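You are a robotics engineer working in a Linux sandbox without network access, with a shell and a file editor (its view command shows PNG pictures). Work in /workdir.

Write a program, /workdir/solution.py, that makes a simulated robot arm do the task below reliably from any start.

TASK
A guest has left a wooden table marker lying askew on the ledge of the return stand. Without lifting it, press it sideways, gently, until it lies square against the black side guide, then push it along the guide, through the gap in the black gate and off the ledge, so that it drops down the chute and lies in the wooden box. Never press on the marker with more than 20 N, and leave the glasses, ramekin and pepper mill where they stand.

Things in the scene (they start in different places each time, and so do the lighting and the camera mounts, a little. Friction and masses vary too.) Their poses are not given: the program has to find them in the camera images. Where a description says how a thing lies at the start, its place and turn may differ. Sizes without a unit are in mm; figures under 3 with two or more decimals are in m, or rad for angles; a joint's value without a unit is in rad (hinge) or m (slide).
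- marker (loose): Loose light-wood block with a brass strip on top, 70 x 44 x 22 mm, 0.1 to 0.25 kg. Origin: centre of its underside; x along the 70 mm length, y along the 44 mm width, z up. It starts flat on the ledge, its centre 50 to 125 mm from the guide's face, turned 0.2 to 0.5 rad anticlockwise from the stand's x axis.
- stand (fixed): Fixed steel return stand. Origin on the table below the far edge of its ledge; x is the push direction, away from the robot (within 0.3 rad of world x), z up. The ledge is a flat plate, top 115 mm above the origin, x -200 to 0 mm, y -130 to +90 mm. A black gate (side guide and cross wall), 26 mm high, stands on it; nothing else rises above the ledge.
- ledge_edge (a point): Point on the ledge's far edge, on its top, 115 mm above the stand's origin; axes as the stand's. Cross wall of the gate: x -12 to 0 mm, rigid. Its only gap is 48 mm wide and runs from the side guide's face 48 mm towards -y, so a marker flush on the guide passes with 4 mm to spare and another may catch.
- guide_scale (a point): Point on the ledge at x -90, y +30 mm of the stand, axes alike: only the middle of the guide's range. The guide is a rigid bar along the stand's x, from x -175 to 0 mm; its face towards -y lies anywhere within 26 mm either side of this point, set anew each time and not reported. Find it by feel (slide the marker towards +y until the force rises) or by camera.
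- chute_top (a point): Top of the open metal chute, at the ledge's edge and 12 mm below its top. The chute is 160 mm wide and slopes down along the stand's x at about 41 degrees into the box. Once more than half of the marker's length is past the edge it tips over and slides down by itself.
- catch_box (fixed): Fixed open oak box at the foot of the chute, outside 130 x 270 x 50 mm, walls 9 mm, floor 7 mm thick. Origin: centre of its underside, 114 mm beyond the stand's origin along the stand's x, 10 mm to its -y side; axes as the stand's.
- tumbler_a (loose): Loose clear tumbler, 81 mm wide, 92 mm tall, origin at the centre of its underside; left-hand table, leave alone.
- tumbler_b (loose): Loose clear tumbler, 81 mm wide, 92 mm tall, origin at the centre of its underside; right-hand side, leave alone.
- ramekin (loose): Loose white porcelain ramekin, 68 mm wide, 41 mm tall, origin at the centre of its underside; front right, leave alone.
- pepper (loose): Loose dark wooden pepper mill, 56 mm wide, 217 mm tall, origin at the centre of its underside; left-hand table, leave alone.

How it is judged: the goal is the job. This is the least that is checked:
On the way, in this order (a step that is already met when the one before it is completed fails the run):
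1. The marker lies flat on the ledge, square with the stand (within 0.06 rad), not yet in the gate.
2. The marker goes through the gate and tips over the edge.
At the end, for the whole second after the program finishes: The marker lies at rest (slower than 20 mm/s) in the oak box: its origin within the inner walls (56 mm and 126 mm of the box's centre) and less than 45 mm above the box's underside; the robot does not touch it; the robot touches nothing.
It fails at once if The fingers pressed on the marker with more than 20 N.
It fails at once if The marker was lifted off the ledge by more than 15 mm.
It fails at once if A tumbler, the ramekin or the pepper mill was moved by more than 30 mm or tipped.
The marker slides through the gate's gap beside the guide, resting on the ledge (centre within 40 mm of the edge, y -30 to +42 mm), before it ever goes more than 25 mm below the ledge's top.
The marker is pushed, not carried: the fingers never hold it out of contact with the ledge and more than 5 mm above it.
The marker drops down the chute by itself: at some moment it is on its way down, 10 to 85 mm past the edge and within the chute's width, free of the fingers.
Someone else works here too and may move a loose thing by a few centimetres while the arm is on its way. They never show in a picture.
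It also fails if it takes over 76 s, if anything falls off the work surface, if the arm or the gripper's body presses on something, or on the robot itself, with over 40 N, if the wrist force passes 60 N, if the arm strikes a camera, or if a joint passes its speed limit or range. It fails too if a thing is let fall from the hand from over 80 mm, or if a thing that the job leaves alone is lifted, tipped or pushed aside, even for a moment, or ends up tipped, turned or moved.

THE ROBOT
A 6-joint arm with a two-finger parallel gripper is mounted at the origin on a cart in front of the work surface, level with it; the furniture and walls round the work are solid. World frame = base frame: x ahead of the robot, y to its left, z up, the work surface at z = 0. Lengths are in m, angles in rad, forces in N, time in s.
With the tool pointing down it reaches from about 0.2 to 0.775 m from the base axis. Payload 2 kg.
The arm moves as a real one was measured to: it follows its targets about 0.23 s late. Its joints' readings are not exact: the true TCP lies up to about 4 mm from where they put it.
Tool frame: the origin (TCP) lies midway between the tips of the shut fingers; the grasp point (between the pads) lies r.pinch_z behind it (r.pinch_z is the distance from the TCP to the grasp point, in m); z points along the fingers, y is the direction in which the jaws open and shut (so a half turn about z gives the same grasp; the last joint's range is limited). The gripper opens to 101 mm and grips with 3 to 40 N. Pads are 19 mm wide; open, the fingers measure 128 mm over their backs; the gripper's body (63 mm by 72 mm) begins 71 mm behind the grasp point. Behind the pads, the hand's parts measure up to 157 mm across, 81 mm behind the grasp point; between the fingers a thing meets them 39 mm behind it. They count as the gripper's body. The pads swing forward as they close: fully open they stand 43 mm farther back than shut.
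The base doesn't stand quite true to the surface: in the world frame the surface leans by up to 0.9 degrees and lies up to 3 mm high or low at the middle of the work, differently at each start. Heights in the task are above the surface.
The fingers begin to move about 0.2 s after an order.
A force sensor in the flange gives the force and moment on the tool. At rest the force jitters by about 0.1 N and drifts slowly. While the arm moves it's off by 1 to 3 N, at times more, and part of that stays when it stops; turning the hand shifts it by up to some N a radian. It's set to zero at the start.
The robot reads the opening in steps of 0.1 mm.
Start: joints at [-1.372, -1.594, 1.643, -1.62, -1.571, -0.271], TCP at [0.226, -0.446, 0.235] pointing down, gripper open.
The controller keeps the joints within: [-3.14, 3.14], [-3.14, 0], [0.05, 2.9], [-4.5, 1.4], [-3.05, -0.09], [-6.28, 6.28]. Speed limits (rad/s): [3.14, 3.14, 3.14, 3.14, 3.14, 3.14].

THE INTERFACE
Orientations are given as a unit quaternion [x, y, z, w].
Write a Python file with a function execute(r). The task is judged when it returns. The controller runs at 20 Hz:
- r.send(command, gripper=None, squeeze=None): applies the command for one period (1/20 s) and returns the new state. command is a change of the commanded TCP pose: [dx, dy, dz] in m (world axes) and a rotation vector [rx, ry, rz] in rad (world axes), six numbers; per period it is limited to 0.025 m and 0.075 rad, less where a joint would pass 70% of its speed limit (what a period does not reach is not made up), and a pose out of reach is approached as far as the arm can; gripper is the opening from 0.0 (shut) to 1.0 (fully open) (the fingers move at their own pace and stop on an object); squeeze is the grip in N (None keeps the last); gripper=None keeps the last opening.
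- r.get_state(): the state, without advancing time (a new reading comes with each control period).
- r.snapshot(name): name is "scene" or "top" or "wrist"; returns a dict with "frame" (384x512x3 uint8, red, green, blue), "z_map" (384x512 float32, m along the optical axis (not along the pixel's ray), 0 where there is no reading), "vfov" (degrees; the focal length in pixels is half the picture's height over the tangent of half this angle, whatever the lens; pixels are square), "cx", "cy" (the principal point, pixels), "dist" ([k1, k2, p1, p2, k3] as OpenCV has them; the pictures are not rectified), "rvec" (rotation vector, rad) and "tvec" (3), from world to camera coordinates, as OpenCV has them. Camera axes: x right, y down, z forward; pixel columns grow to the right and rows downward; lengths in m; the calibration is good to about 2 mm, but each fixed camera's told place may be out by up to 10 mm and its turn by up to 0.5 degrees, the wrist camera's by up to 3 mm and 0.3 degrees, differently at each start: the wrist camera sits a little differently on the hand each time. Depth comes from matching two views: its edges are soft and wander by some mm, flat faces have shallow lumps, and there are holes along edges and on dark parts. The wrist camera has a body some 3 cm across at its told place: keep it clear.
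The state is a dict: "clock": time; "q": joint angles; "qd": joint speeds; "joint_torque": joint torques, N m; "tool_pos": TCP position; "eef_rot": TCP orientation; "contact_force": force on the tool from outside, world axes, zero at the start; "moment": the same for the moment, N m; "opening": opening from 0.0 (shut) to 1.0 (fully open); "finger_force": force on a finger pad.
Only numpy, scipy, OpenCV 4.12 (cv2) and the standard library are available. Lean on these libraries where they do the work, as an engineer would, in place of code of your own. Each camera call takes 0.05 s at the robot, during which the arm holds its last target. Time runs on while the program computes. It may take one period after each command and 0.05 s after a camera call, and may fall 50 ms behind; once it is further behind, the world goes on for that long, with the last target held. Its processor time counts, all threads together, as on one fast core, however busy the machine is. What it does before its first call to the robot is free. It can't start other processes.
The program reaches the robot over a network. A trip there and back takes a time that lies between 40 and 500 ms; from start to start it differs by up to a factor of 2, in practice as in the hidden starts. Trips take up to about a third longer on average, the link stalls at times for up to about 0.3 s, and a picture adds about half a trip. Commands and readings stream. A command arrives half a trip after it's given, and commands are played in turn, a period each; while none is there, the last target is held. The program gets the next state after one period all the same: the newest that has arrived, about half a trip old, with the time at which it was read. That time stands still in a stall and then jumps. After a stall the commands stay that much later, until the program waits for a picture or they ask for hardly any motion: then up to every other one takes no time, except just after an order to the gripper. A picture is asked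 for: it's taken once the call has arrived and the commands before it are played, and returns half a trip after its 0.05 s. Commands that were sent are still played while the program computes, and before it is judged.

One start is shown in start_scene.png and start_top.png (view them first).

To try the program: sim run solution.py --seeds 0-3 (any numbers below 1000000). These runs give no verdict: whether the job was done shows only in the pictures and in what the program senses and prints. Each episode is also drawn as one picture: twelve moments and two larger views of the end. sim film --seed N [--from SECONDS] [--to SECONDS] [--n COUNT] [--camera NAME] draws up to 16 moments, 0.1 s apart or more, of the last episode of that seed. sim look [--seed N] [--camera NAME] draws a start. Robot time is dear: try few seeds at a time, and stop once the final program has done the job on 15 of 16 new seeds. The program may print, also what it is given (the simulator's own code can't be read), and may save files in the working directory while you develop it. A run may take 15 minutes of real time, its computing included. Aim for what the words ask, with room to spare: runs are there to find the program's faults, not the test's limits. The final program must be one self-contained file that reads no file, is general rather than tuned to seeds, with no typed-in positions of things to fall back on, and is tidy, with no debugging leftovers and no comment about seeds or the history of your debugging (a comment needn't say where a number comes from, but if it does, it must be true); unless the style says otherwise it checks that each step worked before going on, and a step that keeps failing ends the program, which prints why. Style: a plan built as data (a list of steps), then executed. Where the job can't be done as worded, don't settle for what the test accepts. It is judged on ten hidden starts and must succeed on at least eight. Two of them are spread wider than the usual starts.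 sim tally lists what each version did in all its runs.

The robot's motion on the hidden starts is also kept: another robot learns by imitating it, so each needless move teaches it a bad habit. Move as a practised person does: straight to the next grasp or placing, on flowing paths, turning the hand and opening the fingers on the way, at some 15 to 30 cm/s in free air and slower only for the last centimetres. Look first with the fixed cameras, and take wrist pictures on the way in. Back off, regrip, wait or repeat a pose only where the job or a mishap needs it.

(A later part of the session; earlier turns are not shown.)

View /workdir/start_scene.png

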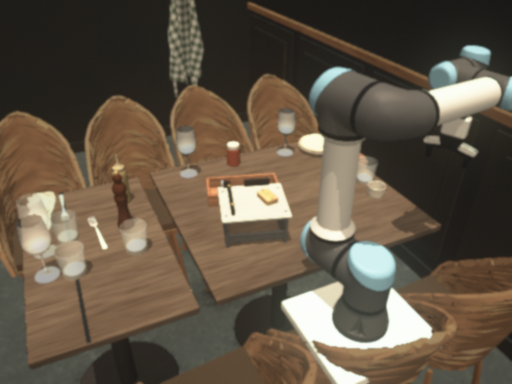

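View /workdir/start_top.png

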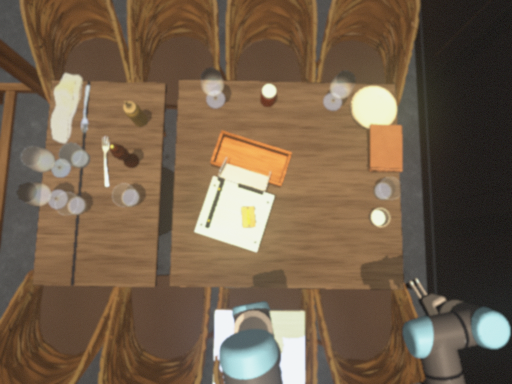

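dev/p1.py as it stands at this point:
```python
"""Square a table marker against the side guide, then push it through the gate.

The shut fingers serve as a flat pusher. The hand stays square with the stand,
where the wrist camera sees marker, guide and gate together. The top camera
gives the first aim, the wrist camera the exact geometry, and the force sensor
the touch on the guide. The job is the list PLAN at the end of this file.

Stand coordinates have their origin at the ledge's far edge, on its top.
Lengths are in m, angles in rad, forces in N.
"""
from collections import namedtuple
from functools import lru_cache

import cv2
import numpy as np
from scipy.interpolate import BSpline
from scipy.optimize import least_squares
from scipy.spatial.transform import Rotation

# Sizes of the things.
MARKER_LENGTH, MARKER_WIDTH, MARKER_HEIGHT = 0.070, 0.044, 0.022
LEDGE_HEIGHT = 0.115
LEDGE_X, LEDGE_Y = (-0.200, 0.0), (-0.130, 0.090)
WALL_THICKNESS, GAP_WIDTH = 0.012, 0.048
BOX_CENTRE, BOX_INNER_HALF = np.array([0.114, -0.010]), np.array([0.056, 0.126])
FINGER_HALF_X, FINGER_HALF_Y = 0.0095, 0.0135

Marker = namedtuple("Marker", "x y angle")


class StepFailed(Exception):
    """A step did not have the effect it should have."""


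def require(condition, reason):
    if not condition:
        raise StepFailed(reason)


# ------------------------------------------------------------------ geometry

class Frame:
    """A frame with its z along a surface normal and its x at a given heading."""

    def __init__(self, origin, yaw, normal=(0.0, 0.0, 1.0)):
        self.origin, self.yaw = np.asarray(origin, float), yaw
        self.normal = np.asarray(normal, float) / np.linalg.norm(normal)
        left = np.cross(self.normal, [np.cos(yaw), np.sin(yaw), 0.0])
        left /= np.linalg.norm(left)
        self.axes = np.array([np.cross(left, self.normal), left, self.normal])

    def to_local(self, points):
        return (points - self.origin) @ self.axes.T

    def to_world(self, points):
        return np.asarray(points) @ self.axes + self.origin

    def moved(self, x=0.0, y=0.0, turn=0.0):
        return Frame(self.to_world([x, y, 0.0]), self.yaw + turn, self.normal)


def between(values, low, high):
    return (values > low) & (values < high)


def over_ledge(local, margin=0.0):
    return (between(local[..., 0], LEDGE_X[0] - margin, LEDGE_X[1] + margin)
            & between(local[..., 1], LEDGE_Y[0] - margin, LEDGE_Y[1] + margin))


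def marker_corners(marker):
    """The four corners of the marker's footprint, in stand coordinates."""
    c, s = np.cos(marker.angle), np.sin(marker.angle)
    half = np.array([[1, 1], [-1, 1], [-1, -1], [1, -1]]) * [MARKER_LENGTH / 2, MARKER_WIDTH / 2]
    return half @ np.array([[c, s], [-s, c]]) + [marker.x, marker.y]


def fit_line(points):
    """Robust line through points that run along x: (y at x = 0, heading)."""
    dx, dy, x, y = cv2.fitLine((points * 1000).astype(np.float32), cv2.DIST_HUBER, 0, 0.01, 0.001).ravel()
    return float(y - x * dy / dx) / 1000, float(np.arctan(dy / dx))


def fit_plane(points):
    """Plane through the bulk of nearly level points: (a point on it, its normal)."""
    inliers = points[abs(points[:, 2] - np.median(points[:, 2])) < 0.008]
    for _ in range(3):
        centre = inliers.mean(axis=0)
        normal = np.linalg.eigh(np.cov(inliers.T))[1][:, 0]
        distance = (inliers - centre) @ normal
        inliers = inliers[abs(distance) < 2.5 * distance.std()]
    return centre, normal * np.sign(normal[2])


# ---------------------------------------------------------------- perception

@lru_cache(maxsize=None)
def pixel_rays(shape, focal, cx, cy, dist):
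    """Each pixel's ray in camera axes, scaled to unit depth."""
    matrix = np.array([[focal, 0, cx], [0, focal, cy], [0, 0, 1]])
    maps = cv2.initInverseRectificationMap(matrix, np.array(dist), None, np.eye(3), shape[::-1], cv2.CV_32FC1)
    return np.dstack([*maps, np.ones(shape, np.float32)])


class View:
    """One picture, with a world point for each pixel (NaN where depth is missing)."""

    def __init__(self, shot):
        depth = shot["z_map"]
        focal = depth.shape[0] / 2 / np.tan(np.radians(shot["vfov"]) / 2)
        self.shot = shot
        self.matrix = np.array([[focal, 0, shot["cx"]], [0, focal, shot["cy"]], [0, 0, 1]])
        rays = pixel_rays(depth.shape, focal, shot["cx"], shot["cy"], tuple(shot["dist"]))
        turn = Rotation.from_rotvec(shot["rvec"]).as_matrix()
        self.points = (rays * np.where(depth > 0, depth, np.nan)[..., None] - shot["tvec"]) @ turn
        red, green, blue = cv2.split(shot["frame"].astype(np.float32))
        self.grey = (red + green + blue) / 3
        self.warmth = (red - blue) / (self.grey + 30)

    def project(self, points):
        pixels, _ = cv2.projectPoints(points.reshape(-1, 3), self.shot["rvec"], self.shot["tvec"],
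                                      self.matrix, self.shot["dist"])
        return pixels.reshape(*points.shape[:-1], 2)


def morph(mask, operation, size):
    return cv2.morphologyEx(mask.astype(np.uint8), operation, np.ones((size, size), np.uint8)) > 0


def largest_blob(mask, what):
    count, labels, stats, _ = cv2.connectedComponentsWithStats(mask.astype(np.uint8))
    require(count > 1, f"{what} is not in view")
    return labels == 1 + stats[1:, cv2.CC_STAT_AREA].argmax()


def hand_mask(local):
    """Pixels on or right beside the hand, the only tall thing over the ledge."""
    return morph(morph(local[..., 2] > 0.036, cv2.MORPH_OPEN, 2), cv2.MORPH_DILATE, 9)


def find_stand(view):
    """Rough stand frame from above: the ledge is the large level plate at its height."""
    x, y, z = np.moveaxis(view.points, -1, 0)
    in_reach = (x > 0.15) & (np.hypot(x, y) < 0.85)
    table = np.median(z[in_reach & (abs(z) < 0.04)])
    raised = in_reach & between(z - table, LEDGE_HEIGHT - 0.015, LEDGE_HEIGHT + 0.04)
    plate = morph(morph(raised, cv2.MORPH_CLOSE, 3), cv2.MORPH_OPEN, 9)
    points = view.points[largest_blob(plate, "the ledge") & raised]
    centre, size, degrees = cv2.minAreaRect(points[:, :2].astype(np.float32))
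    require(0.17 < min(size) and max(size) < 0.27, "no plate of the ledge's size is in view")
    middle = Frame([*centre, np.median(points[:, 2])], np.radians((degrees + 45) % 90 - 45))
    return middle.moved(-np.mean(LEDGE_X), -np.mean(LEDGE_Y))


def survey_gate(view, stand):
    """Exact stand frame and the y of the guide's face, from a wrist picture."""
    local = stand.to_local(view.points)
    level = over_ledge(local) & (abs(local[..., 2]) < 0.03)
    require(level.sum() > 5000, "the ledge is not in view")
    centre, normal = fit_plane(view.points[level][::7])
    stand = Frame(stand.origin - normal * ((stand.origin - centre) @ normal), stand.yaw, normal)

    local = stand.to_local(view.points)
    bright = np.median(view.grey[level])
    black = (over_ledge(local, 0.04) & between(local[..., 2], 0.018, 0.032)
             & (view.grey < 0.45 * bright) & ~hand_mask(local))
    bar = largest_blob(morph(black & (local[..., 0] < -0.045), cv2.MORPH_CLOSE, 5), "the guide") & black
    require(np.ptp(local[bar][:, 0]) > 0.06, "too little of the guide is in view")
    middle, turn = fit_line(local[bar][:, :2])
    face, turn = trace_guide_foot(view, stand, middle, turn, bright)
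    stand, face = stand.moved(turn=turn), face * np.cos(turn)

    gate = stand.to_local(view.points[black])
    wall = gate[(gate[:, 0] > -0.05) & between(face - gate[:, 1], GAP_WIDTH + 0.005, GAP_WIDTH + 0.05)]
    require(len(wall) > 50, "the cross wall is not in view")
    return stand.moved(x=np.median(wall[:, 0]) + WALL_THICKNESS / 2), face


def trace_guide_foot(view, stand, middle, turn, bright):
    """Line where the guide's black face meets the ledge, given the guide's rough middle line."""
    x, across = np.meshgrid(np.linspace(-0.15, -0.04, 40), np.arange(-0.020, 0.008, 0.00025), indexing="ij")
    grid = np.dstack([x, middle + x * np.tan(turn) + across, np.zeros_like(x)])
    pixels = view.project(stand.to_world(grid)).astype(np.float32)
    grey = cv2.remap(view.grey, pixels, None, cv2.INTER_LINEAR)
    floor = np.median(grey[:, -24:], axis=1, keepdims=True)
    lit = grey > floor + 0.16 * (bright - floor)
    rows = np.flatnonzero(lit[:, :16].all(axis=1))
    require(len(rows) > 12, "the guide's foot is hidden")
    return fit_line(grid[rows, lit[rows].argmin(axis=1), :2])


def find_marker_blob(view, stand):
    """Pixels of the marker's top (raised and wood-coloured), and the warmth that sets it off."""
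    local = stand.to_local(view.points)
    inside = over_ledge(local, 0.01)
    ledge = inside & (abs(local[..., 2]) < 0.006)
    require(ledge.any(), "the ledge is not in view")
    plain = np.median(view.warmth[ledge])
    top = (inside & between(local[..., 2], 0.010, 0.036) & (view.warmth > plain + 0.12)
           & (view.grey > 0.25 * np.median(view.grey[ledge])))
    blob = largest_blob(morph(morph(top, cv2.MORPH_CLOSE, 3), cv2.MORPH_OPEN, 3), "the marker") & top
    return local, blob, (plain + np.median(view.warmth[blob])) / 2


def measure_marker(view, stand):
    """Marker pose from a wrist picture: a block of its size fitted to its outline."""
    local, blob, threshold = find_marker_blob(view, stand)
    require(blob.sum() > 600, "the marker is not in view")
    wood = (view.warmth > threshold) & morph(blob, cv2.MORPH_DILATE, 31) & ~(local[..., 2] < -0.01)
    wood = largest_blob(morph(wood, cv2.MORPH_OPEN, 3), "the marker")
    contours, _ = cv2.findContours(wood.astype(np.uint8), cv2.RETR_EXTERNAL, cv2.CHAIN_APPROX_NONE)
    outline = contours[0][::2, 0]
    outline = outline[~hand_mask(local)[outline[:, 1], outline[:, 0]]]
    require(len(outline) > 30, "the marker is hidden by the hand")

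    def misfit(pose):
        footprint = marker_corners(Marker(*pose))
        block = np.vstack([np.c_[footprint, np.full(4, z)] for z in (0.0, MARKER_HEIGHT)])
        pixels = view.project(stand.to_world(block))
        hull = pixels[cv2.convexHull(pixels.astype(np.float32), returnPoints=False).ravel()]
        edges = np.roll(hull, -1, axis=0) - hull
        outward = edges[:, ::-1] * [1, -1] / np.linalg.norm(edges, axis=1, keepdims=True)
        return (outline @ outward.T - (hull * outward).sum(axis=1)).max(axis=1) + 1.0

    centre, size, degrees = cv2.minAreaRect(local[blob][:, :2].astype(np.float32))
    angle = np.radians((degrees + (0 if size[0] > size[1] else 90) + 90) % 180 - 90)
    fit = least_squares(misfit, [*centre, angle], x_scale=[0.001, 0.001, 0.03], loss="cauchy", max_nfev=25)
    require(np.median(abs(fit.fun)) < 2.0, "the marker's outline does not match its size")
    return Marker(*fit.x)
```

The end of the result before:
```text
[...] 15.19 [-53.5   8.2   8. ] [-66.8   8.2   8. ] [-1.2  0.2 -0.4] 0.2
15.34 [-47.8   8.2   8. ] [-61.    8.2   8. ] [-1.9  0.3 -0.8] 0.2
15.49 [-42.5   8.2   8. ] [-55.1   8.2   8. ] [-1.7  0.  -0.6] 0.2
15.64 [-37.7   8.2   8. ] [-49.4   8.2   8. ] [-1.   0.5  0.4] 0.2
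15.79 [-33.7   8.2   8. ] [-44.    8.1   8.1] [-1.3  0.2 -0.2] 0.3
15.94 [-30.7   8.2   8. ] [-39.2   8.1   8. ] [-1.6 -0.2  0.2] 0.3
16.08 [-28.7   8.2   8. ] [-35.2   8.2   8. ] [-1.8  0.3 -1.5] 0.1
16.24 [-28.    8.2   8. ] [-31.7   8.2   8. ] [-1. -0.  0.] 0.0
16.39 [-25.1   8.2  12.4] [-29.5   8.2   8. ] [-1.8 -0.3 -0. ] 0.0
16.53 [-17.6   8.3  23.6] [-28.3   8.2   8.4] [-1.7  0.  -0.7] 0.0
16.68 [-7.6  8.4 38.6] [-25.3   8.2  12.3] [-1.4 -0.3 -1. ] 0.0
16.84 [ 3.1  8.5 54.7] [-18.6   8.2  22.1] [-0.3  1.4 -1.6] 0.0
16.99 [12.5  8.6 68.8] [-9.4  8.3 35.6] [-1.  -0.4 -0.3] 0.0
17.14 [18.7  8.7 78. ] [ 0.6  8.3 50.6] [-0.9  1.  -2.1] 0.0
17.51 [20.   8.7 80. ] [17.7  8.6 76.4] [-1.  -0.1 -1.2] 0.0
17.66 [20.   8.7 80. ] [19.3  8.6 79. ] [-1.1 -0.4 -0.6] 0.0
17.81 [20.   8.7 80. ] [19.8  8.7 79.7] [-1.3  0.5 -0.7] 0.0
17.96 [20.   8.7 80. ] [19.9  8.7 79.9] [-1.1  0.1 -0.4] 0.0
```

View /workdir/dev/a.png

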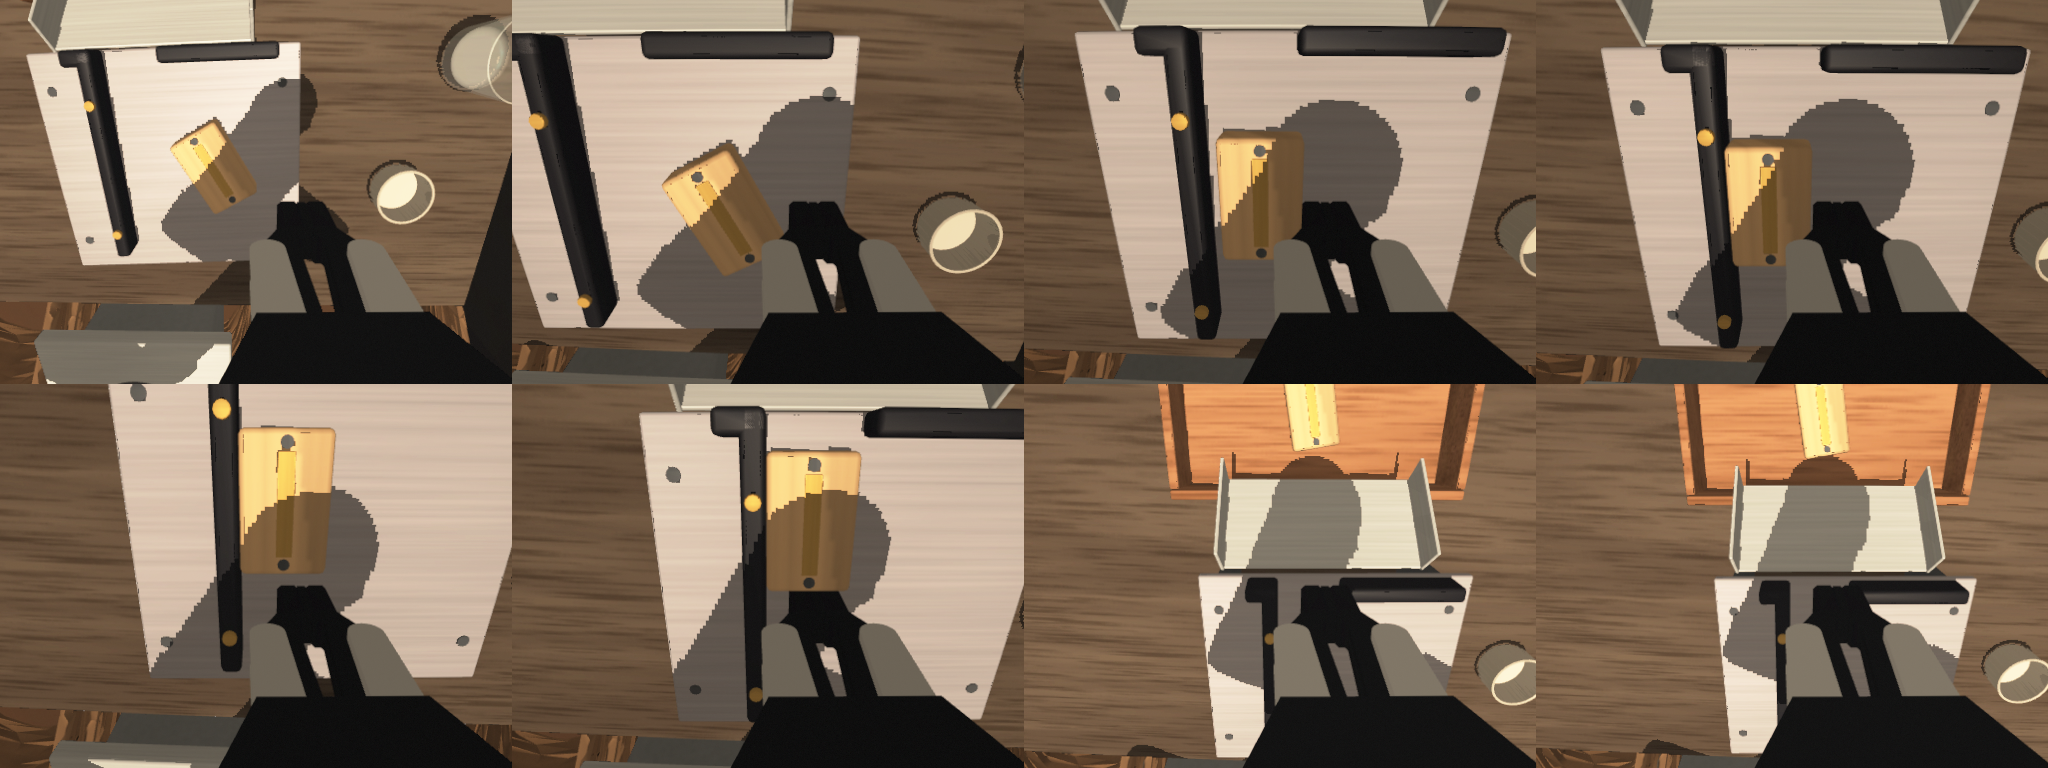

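```bash
cd /workdir; python3 - <<'E'
s=open('dev/p1.py').read()
s=s.replace('''FINGER_HALF_X, FINGER_HALF_Y = 0.0095, 0.0135

Marker = namedtuple("Marker", "x y angle")
''','''FINGER_HALF_X, FINGER_HALF_Y = 0.0095, 0.0135

# Heights of the fingertips above the ledge.
LOOK_HEIGHT, HOVER_HEIGHT, PUSH_HEIGHT = 0.105, 0.036, 0.008

# Motion, in m/s, m/s^2 and s.
FREE_SPEED, NEAR_SPEED, PUSH_SPEED, CREEP_SPEED = 0.28, 0.12, 0.06, 0.005
ACCELERATION = 0.6
PERIOD = 0.05

# Pushing.
CLEARANCE = 0.011      # between fingers and marker while they pass it
FEEL_DISTANCE = 0.006  # covers the camera's error; this last stretch is done by feel
MAX_LEAD = 0.0012      # of the command over the hand while feeling; caps the force
TURN_PER_METRE = 10.0  # how fast the marker turns when one finger edge pushes it
TOUCH_FORCE, TOUCH_PAD_FORCE, BUMP_FORCE = 5.0, 1.8, 9.0
SQUARE_TOLERANCE = 0.04

MAX_TRIES = 3
LAST_RETRY_TIME = 58.0

Marker = namedtuple("Marker", "x y angle")
Waypoint = namedtuple("Waypoint", "position speed")
Step = namedtuple("Step", "name action check retry_from")
''')
s=s.replace('''    bright = np.median(view.grey[level])
    black = (over_ledge(local, 0.04) & between(local[..., 2], 0.018, 0.032)
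             & (view.grey < 0.45 * bright) & ~hand_mask(local))
''','''    bright = np.percentile(view.grey[level], 80)
    marker = morph(find_marker_blob(view, stand)[1], cv2.MORPH_DILATE, 7)
    black = (over_ledge(local, 0.04) & between(local[..., 2], 0.018, 0.032)
             & (view.grey < 0.5 * bright) & ~marker & ~hand_mask(local))
''').replace("inside = over_ledge(local, 0.01)","inside = over_ledge(local, 0.02)")
s+='''

def marker_in_box(view, stand):
    """Whether something of the marker's height stands on the box's floor beyond the chute."""
    local = stand.to_local(view.points)
    inside = (abs(local[..., :2] - BOX_CENTRE) < BOX_INNER_HALF - 0.010).all(axis=-1)
    beyond_chute = local[..., 0] > BOX_CENTRE[0] - 0.020
    raised = between(local[..., 2] + LEDGE_HEIGHT, 0.019, 0.060)
    return morph(inside & beyond_chute & raised, cv2.MORPH_OPEN, 5).sum() > 150


# -------------------------------------------------------------------- motion

def timed_path(waypoints, end_speed):
    """One position per period along the waypoints, with rounded corners.

    A waypoint's speed holds on the way to it. Also returns the share of the way done.
    """
    controls, speeds = [waypoints[0].position], [waypoints[1].speed]
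    for start, end in zip(waypoints, waypoints[1:]):
        leg = end.position - start.position
        rounding = min(0.4, 0.08 * end.speed / max(np.linalg.norm(leg), 1e-6))
        controls += [start.position + rounding * leg, end.position - rounding * leg, end.position]
        speeds += [end.speed] * 3
    knots = np.r_[0, 0, np.linspace(0, 1, len(controls) - 1), 1, 1]
    curve = BSpline(knots, np.c_[controls, speeds], 2)(np.linspace(0, 1, 40 * len(controls)))
    travelled = np.r_[0, np.cumsum(np.linalg.norm(np.diff(curve[:, :3], axis=0), axis=1) + 1e-9)]

    limit = curve[:, 3] ** 2
    limit[[0, -1]] = np.minimum(limit[[0, -1]], [0.02 ** 2, end_speed ** 2])
    gain = 2 * ACCELERATION * travelled
    rising = np.minimum.accumulate(limit - gain) + gain
    falling = np.minimum.accumulate((limit + gain)[::-1])[::-1] - gain
    speed = np.sqrt(np.minimum(rising, falling))
    times = np.r_[0, np.cumsum(2 * np.diff(travelled) / (speed[1:] + speed[:-1]))]
    ticks = np.linspace(0, times[-1], int(times[-1] / PERIOD) + 2)[1:]
    positions = np.column_stack([np.interp(ticks, times, axis) for axis in curve[:, :3].T])
    return positions, np.interp(ticks, times, travelled) / travelled[-1]


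class Arm:
    """Streams commands with the fingers shut, and keeps track of the commanded pose."""

    def __init__(self, robot):
        self.robot = robot
        self.state = robot.get_state()
        self.target = np.array(self.state["tool_pos"])
        self.rotation = Rotation.from_quat(self.state["eef_rot"])
        self.force_zero = np.zeros(3)

    def look(self, camera):
        return View(self.robot.snapshot(camera))

    def send(self, position, turn=(0.0, 0.0, 0.0)):
        self.state = self.robot.send(np.r_[position - self.target, turn], gripper=0.0, squeeze=40.0)
        self.target = position
        self.rotation = Rotation.from_rotvec(turn) * self.rotation

    def tare(self):
        self.force_zero = np.array(self.state["contact_force"])

    def force(self):
        return self.state["contact_force"] - self.force_zero

    def glide(self, frame, waypoints, end_speed=0.02, guarded=True):
        """Flow through waypoints given in a frame, turning the hand square with it on the way."""
        route = [Waypoint(self.target, 0.0)] + [Waypoint(frame.to_world(p), v) for p, v in waypoints]
        positions, progress = timed_path(route, end_speed)
        pointing_down = Rotation.from_euler("xz", [np.pi, frame.yaw])
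        turn = (pointing_down * self.rotation.inv()).as_rotvec()
        for position, share in zip(positions, np.diff(progress, prepend=0.0)):
            self.send(position, turn * share)
            if guarded and np.linalg.norm(self.force()) > BUMP_FORCE:
                self.give_way()
                raise StepFailed("the fingers met unexpected resistance")

    def give_way(self):
        """Pull the command back to just clear of where the hand was stopped."""
        clear = self.state["tool_pos"] + 0.004 * self.force() / np.linalg.norm(self.force())
        for position in np.linspace(self.target, clear, int(np.linalg.norm(clear - self.target) / 0.02) + 2)[1:]:
            self.send(position)

    def feel(self, direction, reach):
        """Creep until the fingers meet resistance. Returns where, or None if they meet none.

        The command never leads the reported position by more than MAX_LEAD, so
        the force stays bounded however late the readings arrive.
        """
        start, deadline = self.target, self.state["clock"] + 8.0
        while (self.target - start) @ direction < reach and self.state["clock"] < deadline:
            lead = (self.target - self.state["tool_pos"]) @ direction
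            self.send(self.target + direction * np.clip(MAX_LEAD - lead, 0.0, CREEP_SPEED * PERIOD))
            pressing = -self.force() @ direction > TOUCH_FORCE or self.state["finger_force"] > TOUCH_PAD_FORCE
            if pressing and lead < 2 * MAX_LEAD:
                return np.array(self.state["tool_pos"])
        return None


# ------------------------------------------------------------------- the job

class Job:
    """The actions and checks of the plan, and what they have found out so far."""

    def __init__(self, robot):
        self.arm = Arm(robot)
        self.stand = None    # the stand's frame
        self.face = None     # y of the guide's face
        self.marker = None   # the marker as last seen
        self.touch_y = None  # y of the fingers when the marker met the guide
        self.flush_y = None  # y of the marker as seen flush on the guide
        self.look_height = LOOK_HEIGHT

    def hand(self):
        return self.stand.to_local(self.arm.target)

    def see_marker(self):
        self.marker = measure_marker(self.arm.look("wrist"), self.stand)

    def side_stroke(self):
        """Finger positions (x, y) from beside the marker to where feeling for the guide begins.

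        The stroke starts along the normal of the marker's side and bends towards
        the guide as the marker turns flat on the fingers. With little room to
        turn, it starts nearer the trailing end, so that the marker cannot wedge.
        """
        x, y, angle = self.marker
        along, normal = np.array([np.cos(angle), np.sin(angle)]), np.array([-np.sin(angle), np.cos(angle)])
        side = np.copysign(1.0, angle)
        offset = np.interp(self.face - y, [0.05, 0.08], [0.010, 0.002]) * min(1.0, abs(angle) / 0.3)
        contact = [x, y] - side * (FINGER_HALF_X + offset) * along - MARKER_WIDTH / 2 * normal
        point = contact - [-side * FINGER_HALF_X, FINGER_HALF_Y]
        end_y = self.face - MARKER_WIDTH - FINGER_HALF_Y - FEEL_DISTANCE
        stroke, stride = [point - CLEARANCE * normal], 0.008
        while point[1] < end_y - 0.001:
            stroke.append(point)
            angle = side * max(0.0, abs(angle) - TURN_PER_METRE * stride)
            point = point + stride * np.array([-np.sin(angle), np.cos(angle)])
        return stroke + [np.array([point[0], end_y])]

    def lane_y(self):
        """Line of the forward push: just off the marker's middle, which keeps its nose on the guide."""
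        return self.touch_y + FINGER_HALF_Y + MARKER_WIDTH / 2 - 0.004

    # Actions.

    def locate(self):
        view = self.arm.look("top")
        self.stand = find_stand(view)
        local, blob, _ = find_marker_blob(view, self.stand)
        self.marker = Marker(*local[blob][:, :2].mean(axis=0), 0.0)

    def approach(self):
        route = [([-0.085, self.marker.y - 0.04, self.look_height], FREE_SPEED)]
        x, y, z = self.hand()
        if z < HOVER_HEIGHT + 0.02:
            route.insert(0, ([x, y, HOVER_HEIGHT + 0.02], NEAR_SPEED))
        self.arm.glide(self.stand, route, end_speed=0.06, guarded=False)

    def lower_beside_marker(self):
        self.arm.glide(self.stand, [([*self.side_stroke()[0], HOVER_HEIGHT], 0.16)], end_speed=0.04, guarded=False)

    def press_against_guide(self):
        start, *stroke = self.side_stroke()
        route = [([*start, PUSH_HEIGHT], 0.08)] + [([*point, PUSH_HEIGHT], PUSH_SPEED) for point in stroke]
        if np.linalg.norm(start - self.hand()[:2]) > 0.004:
            route.insert(0, ([*start, HOVER_HEIGHT], NEAR_SPEED))
        self.arm.tare()
        self.arm.glide(self.stand, route)
        touch = self.arm.feel(self.stand.axes[1], 2.5 * FEEL_DISTANCE)
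        self.arm.glide(self.stand, [(self.hand() - [0.0, 0.007, 0.0], PUSH_SPEED)], guarded=False)
        require(touch is not None, "the guide was not felt")
        self.touch_y = self.stand.to_local(touch)[1]

    def push_up_to_gate(self):
        behind = self.marker.x - MARKER_LENGTH / 2 - FINGER_HALF_X - CLEARANCE
        nose_at_gate = -WALL_THICKNESS - 0.006 - MARKER_LENGTH - FINGER_HALF_X
        self.arm.tare()
        self.arm.glide(self.stand, [
            ([behind, self.hand()[1], PUSH_HEIGHT], NEAR_SPEED),
            ([behind, self.lane_y(), PUSH_HEIGHT], 0.09),
            ([max(nose_at_gate, behind + 0.004), self.lane_y(), PUSH_HEIGHT], PUSH_SPEED),
        ], end_speed=PUSH_SPEED)

    def push_off_ledge(self):
        tipped = -MARKER_LENGTH / 2 - FINGER_HALF_X + 0.020
        self.arm.glide(self.stand, [
            ([tipped, self.lane_y(), PUSH_HEIGHT], PUSH_SPEED),
            ([tipped + 0.008, self.lane_y(), HOVER_HEIGHT + 0.01], NEAR_SPEED),
            ([0.035, self.lane_y(), 0.09], 0.18),
        ])

    # Checks.

    def check_found(self):
        require(over_ledge(np.array(self.marker[:2])), "the marker is not on the ledge")

    def check_survey(self):
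        view = self.arm.look("wrist")
        self.look_height += 0.03  # a second look, if one is needed, takes in more
        stand, face = survey_gate(view, self.stand)
        require(between(face, -0.015, 0.075), "the guide is not where a guide can be")
        self.stand, self.face = stand, face
        self.marker = measure_marker(view, stand)

    def check_beside(self):
        self.see_marker()
        require(abs(self.marker.angle) < 1.0, "the marker lies too far crosswise to be squared")

    def check_square(self):
        self.see_marker()
        gap = self.face - self.marker.y - MARKER_WIDTH / 2
        require(abs(self.marker.angle) < SQUARE_TOLERANCE and abs(gap) < 0.004,
                f"the marker is {self.marker.angle:.2f} rad askew and {gap * 1000:.0f} mm off the guide")
        self.flush_y = self.marker.y

    def check_lined_up(self):
        self.see_marker()
        drift = self.flush_y - MARKER_WIDTH / 2 - marker_corners(self.marker)[:, 1].min()
        require(drift < 0.003, f"the marker has strayed {drift * 1000:.0f} mm from the guide")

    def check_in_box(self):
        for _ in range(4):
            if marker_in_box(self.arm.look("wrist"), self.stand):
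                return
        raise StepFailed("the marker is not to be seen in the box")


PLAN = [
    Step("locate", Job.locate, Job.check_found, retry_from="locate"),
    Step("approach", Job.approach, Job.check_survey, retry_from="approach"),
    Step("lower beside the marker", Job.lower_beside_marker, Job.check_beside, retry_from="approach"),
    Step("press against the guide", Job.press_against_guide, Job.check_square, retry_from="approach"),
    Step("push up to the gate", Job.push_up_to_gate, Job.check_lined_up, retry_from="approach"),
    Step("push off the ledge", Job.push_off_ledge, Job.check_in_box, retry_from="approach"),
]


def execute(r):
    job = Job(r)
    names = [step.name for step in PLAN]
    failures = dict.fromkeys(names, 0)
    index = 0
    while index < len(PLAN):
        step = PLAN[index]
        try:
            step.action(job)
            step.check(job)
            index += 1
        except StepFailed as reason:
            failures[step.name] += 1
            print(f"Step '{step.name}' failed: {reason}.")
            if failures[step.name] >= MAX_TRIES or job.arm.state["clock"] > LAST_RETRY_TIME:
                print("Giving up: no tries or no time left.")
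                return
            index = names.index(step.retry_from)
    print("Done: the marker lies in the box.")
'''
open('solution.py','w').write(s)
E
cat > dev/tail.py <<'E'

_execute=execute
def _wrap(f):
    def g(job):
        try: f(job)
        finally:
            m=job.marker
            r=job.arm.robot; L=r.log[getattr(r,'mark',0):]; r.mark=len(r.log)
            extra=''
            if L: extra=f"pad {max(s['finger_force'] for s in L):.1f} F {max(np.linalg.norm(s['contact_force']-job.arm.force_zero) for s in L):.1f}"
            if f.__name__=='check_survey': extra=f"face {job.face} stand {job.stand.origin.round(3)} {job.stand.yaw:.3f}"
            if f.__name__=='check_square' and job.touch_y: extra+=f" gap {(job.face-m.y-.022)*1e3:.1f} touch_err {(job.touch_y-job.face+.0575)*1e3:.1f} xoff {(m.x-job.hand()[0])*1e3:.1f}"
            if m: print(f"{job.arm.state['clock']:.1f} {f.__name__} m {m.x*1e3:.1f} {m.y*1e3:.1f} {m.angle:.3f}",extra)
    return g
PLAN=[s._replace(check=_wrap(s.check)) for s in PLAN]
def execute(r):
    r=Rec(r)
    try:_execute(r)
    finally:r.save()
E
cat solution.py dev/rec.py dev/tail.py > dev/x.py; sim run dev/x.py --seeds 0-2
```

```text
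seed 0: ran (13.86 s)
  peaks (forces smoothed over 0.04 s; joint_speed as a share of its limit): {'wrist_N': 5.98, 'joint_speed': 0.19}
  printed:
    0.0 check_found m -92.6 -66.0 0.000 
    2.2 check_survey m -83.6 -67.2 0.249 face 0.053409350775292276 stand [0.636 0.003 0.121] -0.292
    3.1 check_beside m -84.1 -67.6 0.246 pad 0.0 F 4.8
    8.2 check_square m -81.1 29.9 0.007 pad 3.0 F 6.6 gap 1.5 touch_err -0.8 xoff 1.0
    10.0 check_lined_up m -67.1 31.0 0.006 pad 0.2 F 6.8
    12.3 check_in_box m -67.1 31.0 0.006 pad 0.2 F 7.0
    Done: the marker lies in the box.
    saved 3
seed 1: ran (12.67 s)
  peaks (forces smoothed over 0.04 s; joint_speed as a share of its limit): {'wrist_N': 6.21, 'joint_speed': 0.21}
  printed:
    0.0 check_found m -105.3 -56.3 0.000 
    2.5 check_survey m -99.1 -60.8 0.329 face 0.019410214140016785 stand [0.573 0.132 0.117] 0.271
    3.3 check_beside m -99.9 -61.5 0.331 pad 0.0 F 5.4
    6.8 check_square m -97.7 -4.7 0.002 pad 3.1 F 6.7 gap 2.1 touch_err -4.2 xoff 0.6
    8.8 check_lined_up m -66.8 -3.8 -0.005 pad 0.3 F 7.6
    11.1 check_in_box m -66.8 -3.8 -0.005 pad 0.4 F 7.8
    Done: the marker lies in the box.
    saved 1
seed 2: ran (13.26 s, 0.05 s of it while the program computed)
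  peaks (forces smoothed over 0.04 s; joint_speed as a share of its limit): {'wrist_N': 5.96, 'joint_speed': 0.19}
  printed:
    0.0 check_found m -109.9 -55.9 0.000 
    2.1 check_survey m -96.7 -58.7 0.381 face 0.039872596013786475 stand [ 0.617 -0.035  0.114] -0.249
    3.0 check_beside m -97.8 -60.0 0.381 pad 0.0 F 1.9
    7.4 check_square m -95.2 15.5 0.000 pad 3.1 F 6.0 gap 2.4 touch_err -2.0 xoff 1.3
    9.4 check_lined_up m -67.9 16.1 -0.002 pad 0.3 F 6.2
    11.7 check_in_box m -67.9 16.1 -0.002 pad 0.3 F 6.9
    Done: the marker lies in the box.
    saved 2
seed 0 drawn, picture: /workdir/pics/film_10_0.png
seed 1 drawn, picture: /workdir/pics/film_10_1.png
seed 2 drawn, picture: /workdir/pics/film_10_2.png
3 run
```

```bash
cd /workdir; cat > dev/u.py <<'E'
import sys; sys.path.insert(0,'.')
from solution import *
import pickle
ims=[];ims2=[]
for k in (1,2,3):
    log,shots=pickle.load(open(f'dev/r{k}.pkl','rb'))
    st=find_stand(View(shots[0][2]));v=View(shots[1][2]);st,f=survey_gate(v,st)
    im=cv2.resize(v.shot['frame'][...,::-1],None,fx=3,fy=3,interpolation=cv2.INTER_NEAREST)
    def draw(P):
        for p in v.project(st.to_world(P)): cv2.circle(im,tuple(((p+.5)*3).astype(int).tolist()),2,(0,0,255),-1)
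    draw(np.array([[x,f,z] for x in np.linspace(-.175,0,8) for z in (0,.026)]+[[x,f-.048,z] for x in(0,-.012) for z in (0,.026)]))
    m=measure_marker(v,st); draw(np.vstack([np.c_[marker_corners(m),[z]*4] for z in (0,.022)]))
    ims.append(im[60:860,100:860])
    v=View(shots[-1][2]);l=st.to_local(v.points)
    inside = (abs(l[..., :2] - BOX_CENTRE) < BOX_INNER_HALF - 0.010).all(axis=-1)&(l[...,0]>.094)&between(l[..., 2] + LEDGE_HEIGHT, 0.019, 0.060)
    im=v.shot['frame'][...,::-1].copy();im[inside,0]=255;ims2.append(cv2.resize(im,(760,570)));print(inside.sum(),l[inside].mean(0))
cv2.imwrite('dev/a.png',np.vstack([np.hstack(ims),np.hstack(ims2)]))
for a,b in zip(log[:-2:2],log[2::2]):
    print(round(b['clock'],2),(st.to_local(b['tool_pos'])*1e3).round(1),round(np.linalg.norm(b['tool_pos']-a['tool_pos'])/max(b['clock']-a['clock'],.01)*1e3),(st.axes@b['contact_force']).round(1),round(b['finger_force'],1))
E
python3 dev/u.py
```

View /workdir/dev/a.png

```text
3379 [ 0.12749774 -0.00145396 -0.08751732]
3077 [ 0.12825707  0.01703288 -0.08746504]
3281 [ 0.12688041  0.02677674 -0.08823943]
0.27 [-263.1 -546.5  120.4] 0 [ 0.  -0.1 -0. ] 0.0
0.39 [-262.8 -545.9  120.4] 5 [-0.6 -0.4  0.4] 0.0
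0.5 [-261.8 -543.6  120.3] 23 [-0.4 -0.6  0.1] 0.0
0.59 [-259.8 -539.   120.1] 56 [-1.8 -0.6 -1. ] 0.0
0.69 [-255.6 -529.5  119.8] 104 [-2.  -0.6 -0.1] 0.0
0.79 [-249.2 -515.   119.3] 159 [-1.7 -0.4 -1. ] 0.0
0.9 [-239.8 -493.9  118.6] 213 [-1.5 -1.8 -0.5] 0.0
0.99 [-230.7 -473.3  117.9] 246 [-1.3  0.  -0.9] 0.0
1.1 [-219.3 -447.3  117.1] 262 [-1.  -0.5 -0.6] 0.0
1.2 [-208.6 -422.6  116.2] 270 [-0.5  1.3 -0.8] 0.0
1.3 [-197.8 -397.6  115.4] 272 [-3.3 -1.4 -0.4] 0.0
1.39 [-187.9 -374.6  114.5] 274 [-2.3  0.6 -0.6] 0.0
1.5 [-176.2 -347.3  113.6] 274 [-2.   0.9 -0.2] 0.0
1.6 [-165.4 -322.2  112.7] 274 [-2.6  0.7  0.4] 0.0
1.7 [-154.6 -297.   111.9] 274 [-2.5 -0.9 -0.3] 0.0
1.79 [-144.7 -273.9  111.1] 274 [-4.3 -0.9 -0.9] 0.0
1.9 [-133.  -246.6  110.2] 274 [-1.9 -1.3 -0. ] 0.0
1.98 [-124.  -225.6  109.5] 274 [-2.8 -2.1  0.1] 0.0
2.1 [-111.5 -196.2  108.6] 274 [-3.5 -1.5  1.2] 0.0
2.2 [-101.  -171.6  107.8] 267 [-4.8 -2.5  0.2] 0.0
2.52 [ -78.4 -116.5  105.7] 188 [-3.9 -2.  -0.4] 0.0
2.62 [ -75.8 -109.5  105.5] 69 [-3.1 -2.1 -0.1] 0.0
2.73 [ -74.6 -106.8  104.8] 31 [-3.6 -1.6 -0.8] 0.0
2.83 [ -74.2 -106.   101.7] 32 [-3.9 -1.6  0.7] 0.0
2.92 [ -74.2 -106.5   95.4] 68 [-2.7 -1.3  0.4] 0.0
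3.02 [ -74.5 -108.    83.9] 108 [-3.4 -2.9  1.9] 0.0
3.12 [ -74.9 -110.    70.9] 132 [-3.5 -1.5 -0.2] 0.0
3.41 [ -76.5 -114.5   41.9] 104 [-4.4 -2.5  0.1] 0.0
3.52 [ -76.6 -115.    38.3] 34 [-3.8 -1.5 -0.1] 0.0
3.62 [ -76.7 -115.3   35.1] 32 [-3.9 -2.2 -0.3] 0.0
3.71 [ -76.7 -115.4   30.5] 51 [-3.5 -2.5  0.2] 0.0
3.82 [ -76.9 -115.6   23.4] 65 [-2.6 -1.6  0.3] 0.0
3.92 [ -77.3 -115.    16.5] 69 [-3.4 -2.  -1. ] 0.0
4.02 [ -78.1 -112.4   12. ] 53 [-4.3 -1.5  0.2] 0.0
4.12 [ -79.1 -108.1    9.8] 49 [-2.9 -2.8  0. ] 0.0
4.22 [ -80.1 -103.1    8.8] 53 [-3.  -2.6  0.9] 0.2
4.31 [-80.9 -98.    8.4] 56 [-3.5 -2.5 -0.4] 0.2
4.41 [-81.4 -92.3   8.2] 57 [-4.4 -2.   0.4] 0.2
4.51 [-81.7 -86.5   8.1] 58 [-3.4 -2.7  0.1] 0.2
4.62 [-81.9 -80.2   8.1] 58 [-3.8 -3.1  0.2] 0.2
4.7 [-82.  -75.3   8. ] 59 [-3.9 -3.1  0.7] 0.2
4.81 [-82.  -68.9   8. ] 59 [-3.7 -3.3 -0.2] 0.2
4.92 [-82.  -62.7   8. ] 57 [-3.2 -2.2  0.2] 0.2
5.02 [-82. -57.   8.] 57 [-3.2 -2.9 -0.4] 0.1
5.11 [-82.  -51.7   8. ] 58 [-4.5 -3.  -0.8] 0.1
5.22 [-82.  -45.4   8. ] 58 [-2.8 -3.1  0.1] 0.1
5.32 [-82.  -39.5   8. ] 59 [-3.3 -2.5 -1.3] 0.1
5.41 [-82.  -34.1   8. ] 59 [-4.3 -1.9 -1.1] 0.1
5.52 [-82.1 -27.7   8. ] 59 [-4.1 -3.4  0.5] 0.1
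5.61 [-82.  -22.4   8. ] 59 [-3.7 -1.9  0.1] 0.1
5.72 [-82.1 -16.5   8. ] 54 [-3.  -2.7 -0. ] 0.1
5.82 [-82.1 -13.1   8. ] 34 [-3.4 -2.2 -0.1] 0.1
5.92 [-82.1 -11.4   8. ] 17 [-3.2 -2.3 -0.1] 0.1
6.02 [-82.1 -10.7   8. ] 7 [-3.7 -2.1 -0.2] 0.1
6.12 [-82.1 -10.4   8. ] 3 [-3.7 -2.3 -0.5] 0.1
6.22 [-82.1 -10.1   8. ] 2 [-3.6 -2.6 -0.4] 0.1
6.32 [-82.1  -9.8   8. ] 3 [-3.6 -2.5 -0.4] 0.1
6.42 [-82.1  -9.5   8. ] 3 [-3.7 -2.2 -0.7] 0.1
6.52 [-82.1  -9.2   8. ] 3 [-3.7 -2.6 -0.4] 0.1
6.62 [-82.1  -8.9   8. ] 3 [-3.7 -2.  -0.3] 0.1
6.71 [-82.1  -8.6   8. ] 3 [-3.7 -2.2 -0.4] 0.1
6.82 [-82.1  -8.2   8. ] 3 [-3.6 -2.2 -0.5] 0.1
6.92 [-82.1  -7.9   8. ] 3 [-4.1 -2.4 -0.3] 0.1
7.0 [-82.1  -7.7   8. ] 3 [-4.  -1.9 -0.3] 0.1
7.11 [-82.1  -7.3   8. ] 3 [-4.2 -2.1 -0.4] 0.1
7.21 [-82.1  -7.    8. ] 3 [-4.  -2.3 -0.3] 0.1
7.32 [-82.1  -6.7   8. ] 3 [-3.6 -2.3 -0.4] 0.1
7.42 [-82.1  -6.4   8. ] 3 [-4.  -2.4 -0.6] 0.1
7.51 [-82.1  -6.1   8. ] 3 [-3.8 -2.1 -0.6] 0.1
7.62 [-82.1  -5.8   8. ] 3 [-3.6 -2.2 -0.3] 0.1
7.72 [-82.1  -5.4   8. ] 3 [-3.3 -1.9 -0.4] 0.1
7.81 [-82.1  -5.2   8. ] 3 [-3.3 -2.1 -0.7] 0.1
7.92 [-82.1  -5.    8. ] 2 [-3.9 -3.6 -0.1] 1.1
8.01 [-82.1  -4.9   8. ] 1 [-4.  -5.8  0.3] 1.9
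8.12 [-82.1  -4.8   8. ] 1 [-4.4 -7.3  0.6] 2.7
8.21 [-82.1  -4.8   8. ] 0 [-4.5 -7.6  0.9] 2.9
8.52 [-82.1  -9.1   8. ] 14 [-3.9 -1.6 -0.2] 0.0
8.61 [-82.2 -10.    8. ] 9 [-3.4 -2.1 -0.3] 0.0
8.71 [-83.9 -10.4   7.9] 17 [-2.9 -2.4  0.4] 0.0
8.81 [-88.6 -10.6   8. ] 48 [-2.7 -1.7 -0.5] 0.0
8.92 [-97.6 -10.7   8. ] 83 [-3.6 -2.1  0.7] 0.0
9.01 [-106.9  -10.7    8.1] 102 [-3.1 -1.9  0.9] 0.0
9.12 [-118.8  -10.5    8.2] 110 [-3.9 -3.1  0.4] 0.0
9.21 [-127.2   -8.     8.2] 95 [-4.4 -3.7 -0.8] 0.0
9.3 [-131.9   -2.9    8.2] 76 [-3.7 -2.8 -0.5] 0.0
9.4 [-134.5    4.4    8.1] 77 [-4.5 -2.8  0.7] 0.0
9.45 [-135.2    8.4    8.1] 81 [-3.6 -2.1  0.6] 0.0
9.62 [-134.1   20.3    8.1] 71 [-2.7 -1.7  0.4] 0.0
9.72 [-131.5   23.7    8. ] 43 [-4.5 -2.4 -0.5] 0.0
9.82 [-127.4   25.3    8.1] 44 [-3.7 -1.8 -0.4] 0.0
9.92 [-122.3   26.     8. ] 51 [-4.9 -2.3 -0.3] 0.2
10.28 [-102.7   26.5    8. ] 55 [-4.4 -3.   0.3] 0.2
10.37 [-100.    26.5    8. ] 29 [-4.2 -2.6  0.3] 0.2
10.47 [-98.   26.6   8. ] 19 [-4.3 -2.1  0.3] 0.2
10.57 [-95.1  26.6   8. ] 32 [-4.4 -2.6 -0.1] 0.2
10.68 [-90.1  26.6   8. ] 46 [-3.9 -2.2  0.7] 0.1
10.78 [-84.8  26.6   8. ] 54 [-4.8 -2.7  0.2] 0.1
10.88 [-79.1  26.6   8. ] 57 [-4.4 -2.4 -0.2] 0.1
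10.97 [-73.2  26.6   8. ] 59 [-3.8 -2.4 -0.2] 0.1
11.07 [-67.3  26.6   8. ] 59 [-4.5 -1.9 -1.1] 0.1
11.18 [-61.3  26.6   8. ] 60 [-5.4 -2.  -0.8] 0.1
11.28 [-55.4  26.6   8. ] 60 [-5.1 -2.1  0.1] 0.1
11.38 [-49.4  26.6   8. ] 60 [-4.2 -2.6 -0.2] 0.1
11.47 [-43.9  26.6   8. ] 60 [-4.4 -2.3 -1.1] 0.2
11.57 [-37.4  26.6   8.1] 60 [-4.2 -1.9  0.5] 0.2
11.67 [-32.1  26.6   8.5] 58 [-3.8 -2.6  0.2] 0.0
11.77 [-27.5  26.6  11.6] 56 [-3.8 -2.7 -0.5] 0.0
11.88 [-23.6  26.6  19.3] 79 [-4.1 -3.  -1. ] 0.0
11.97 [-20.5  26.6  28.9] 101 [-3.1 -2.7 -0.9] 0.0
12.07 [-15.9  26.7  39.4] 114 [-3.9 -1.2 -0.6] 0.0
12.17 [-8.6 26.7 49.1] 133 [-4.2 -2.2 -1.5] 0.0
12.28 [ 3.1 26.7 61.1] 155 [-4.6 -0.8 -0.5] 0.0
```

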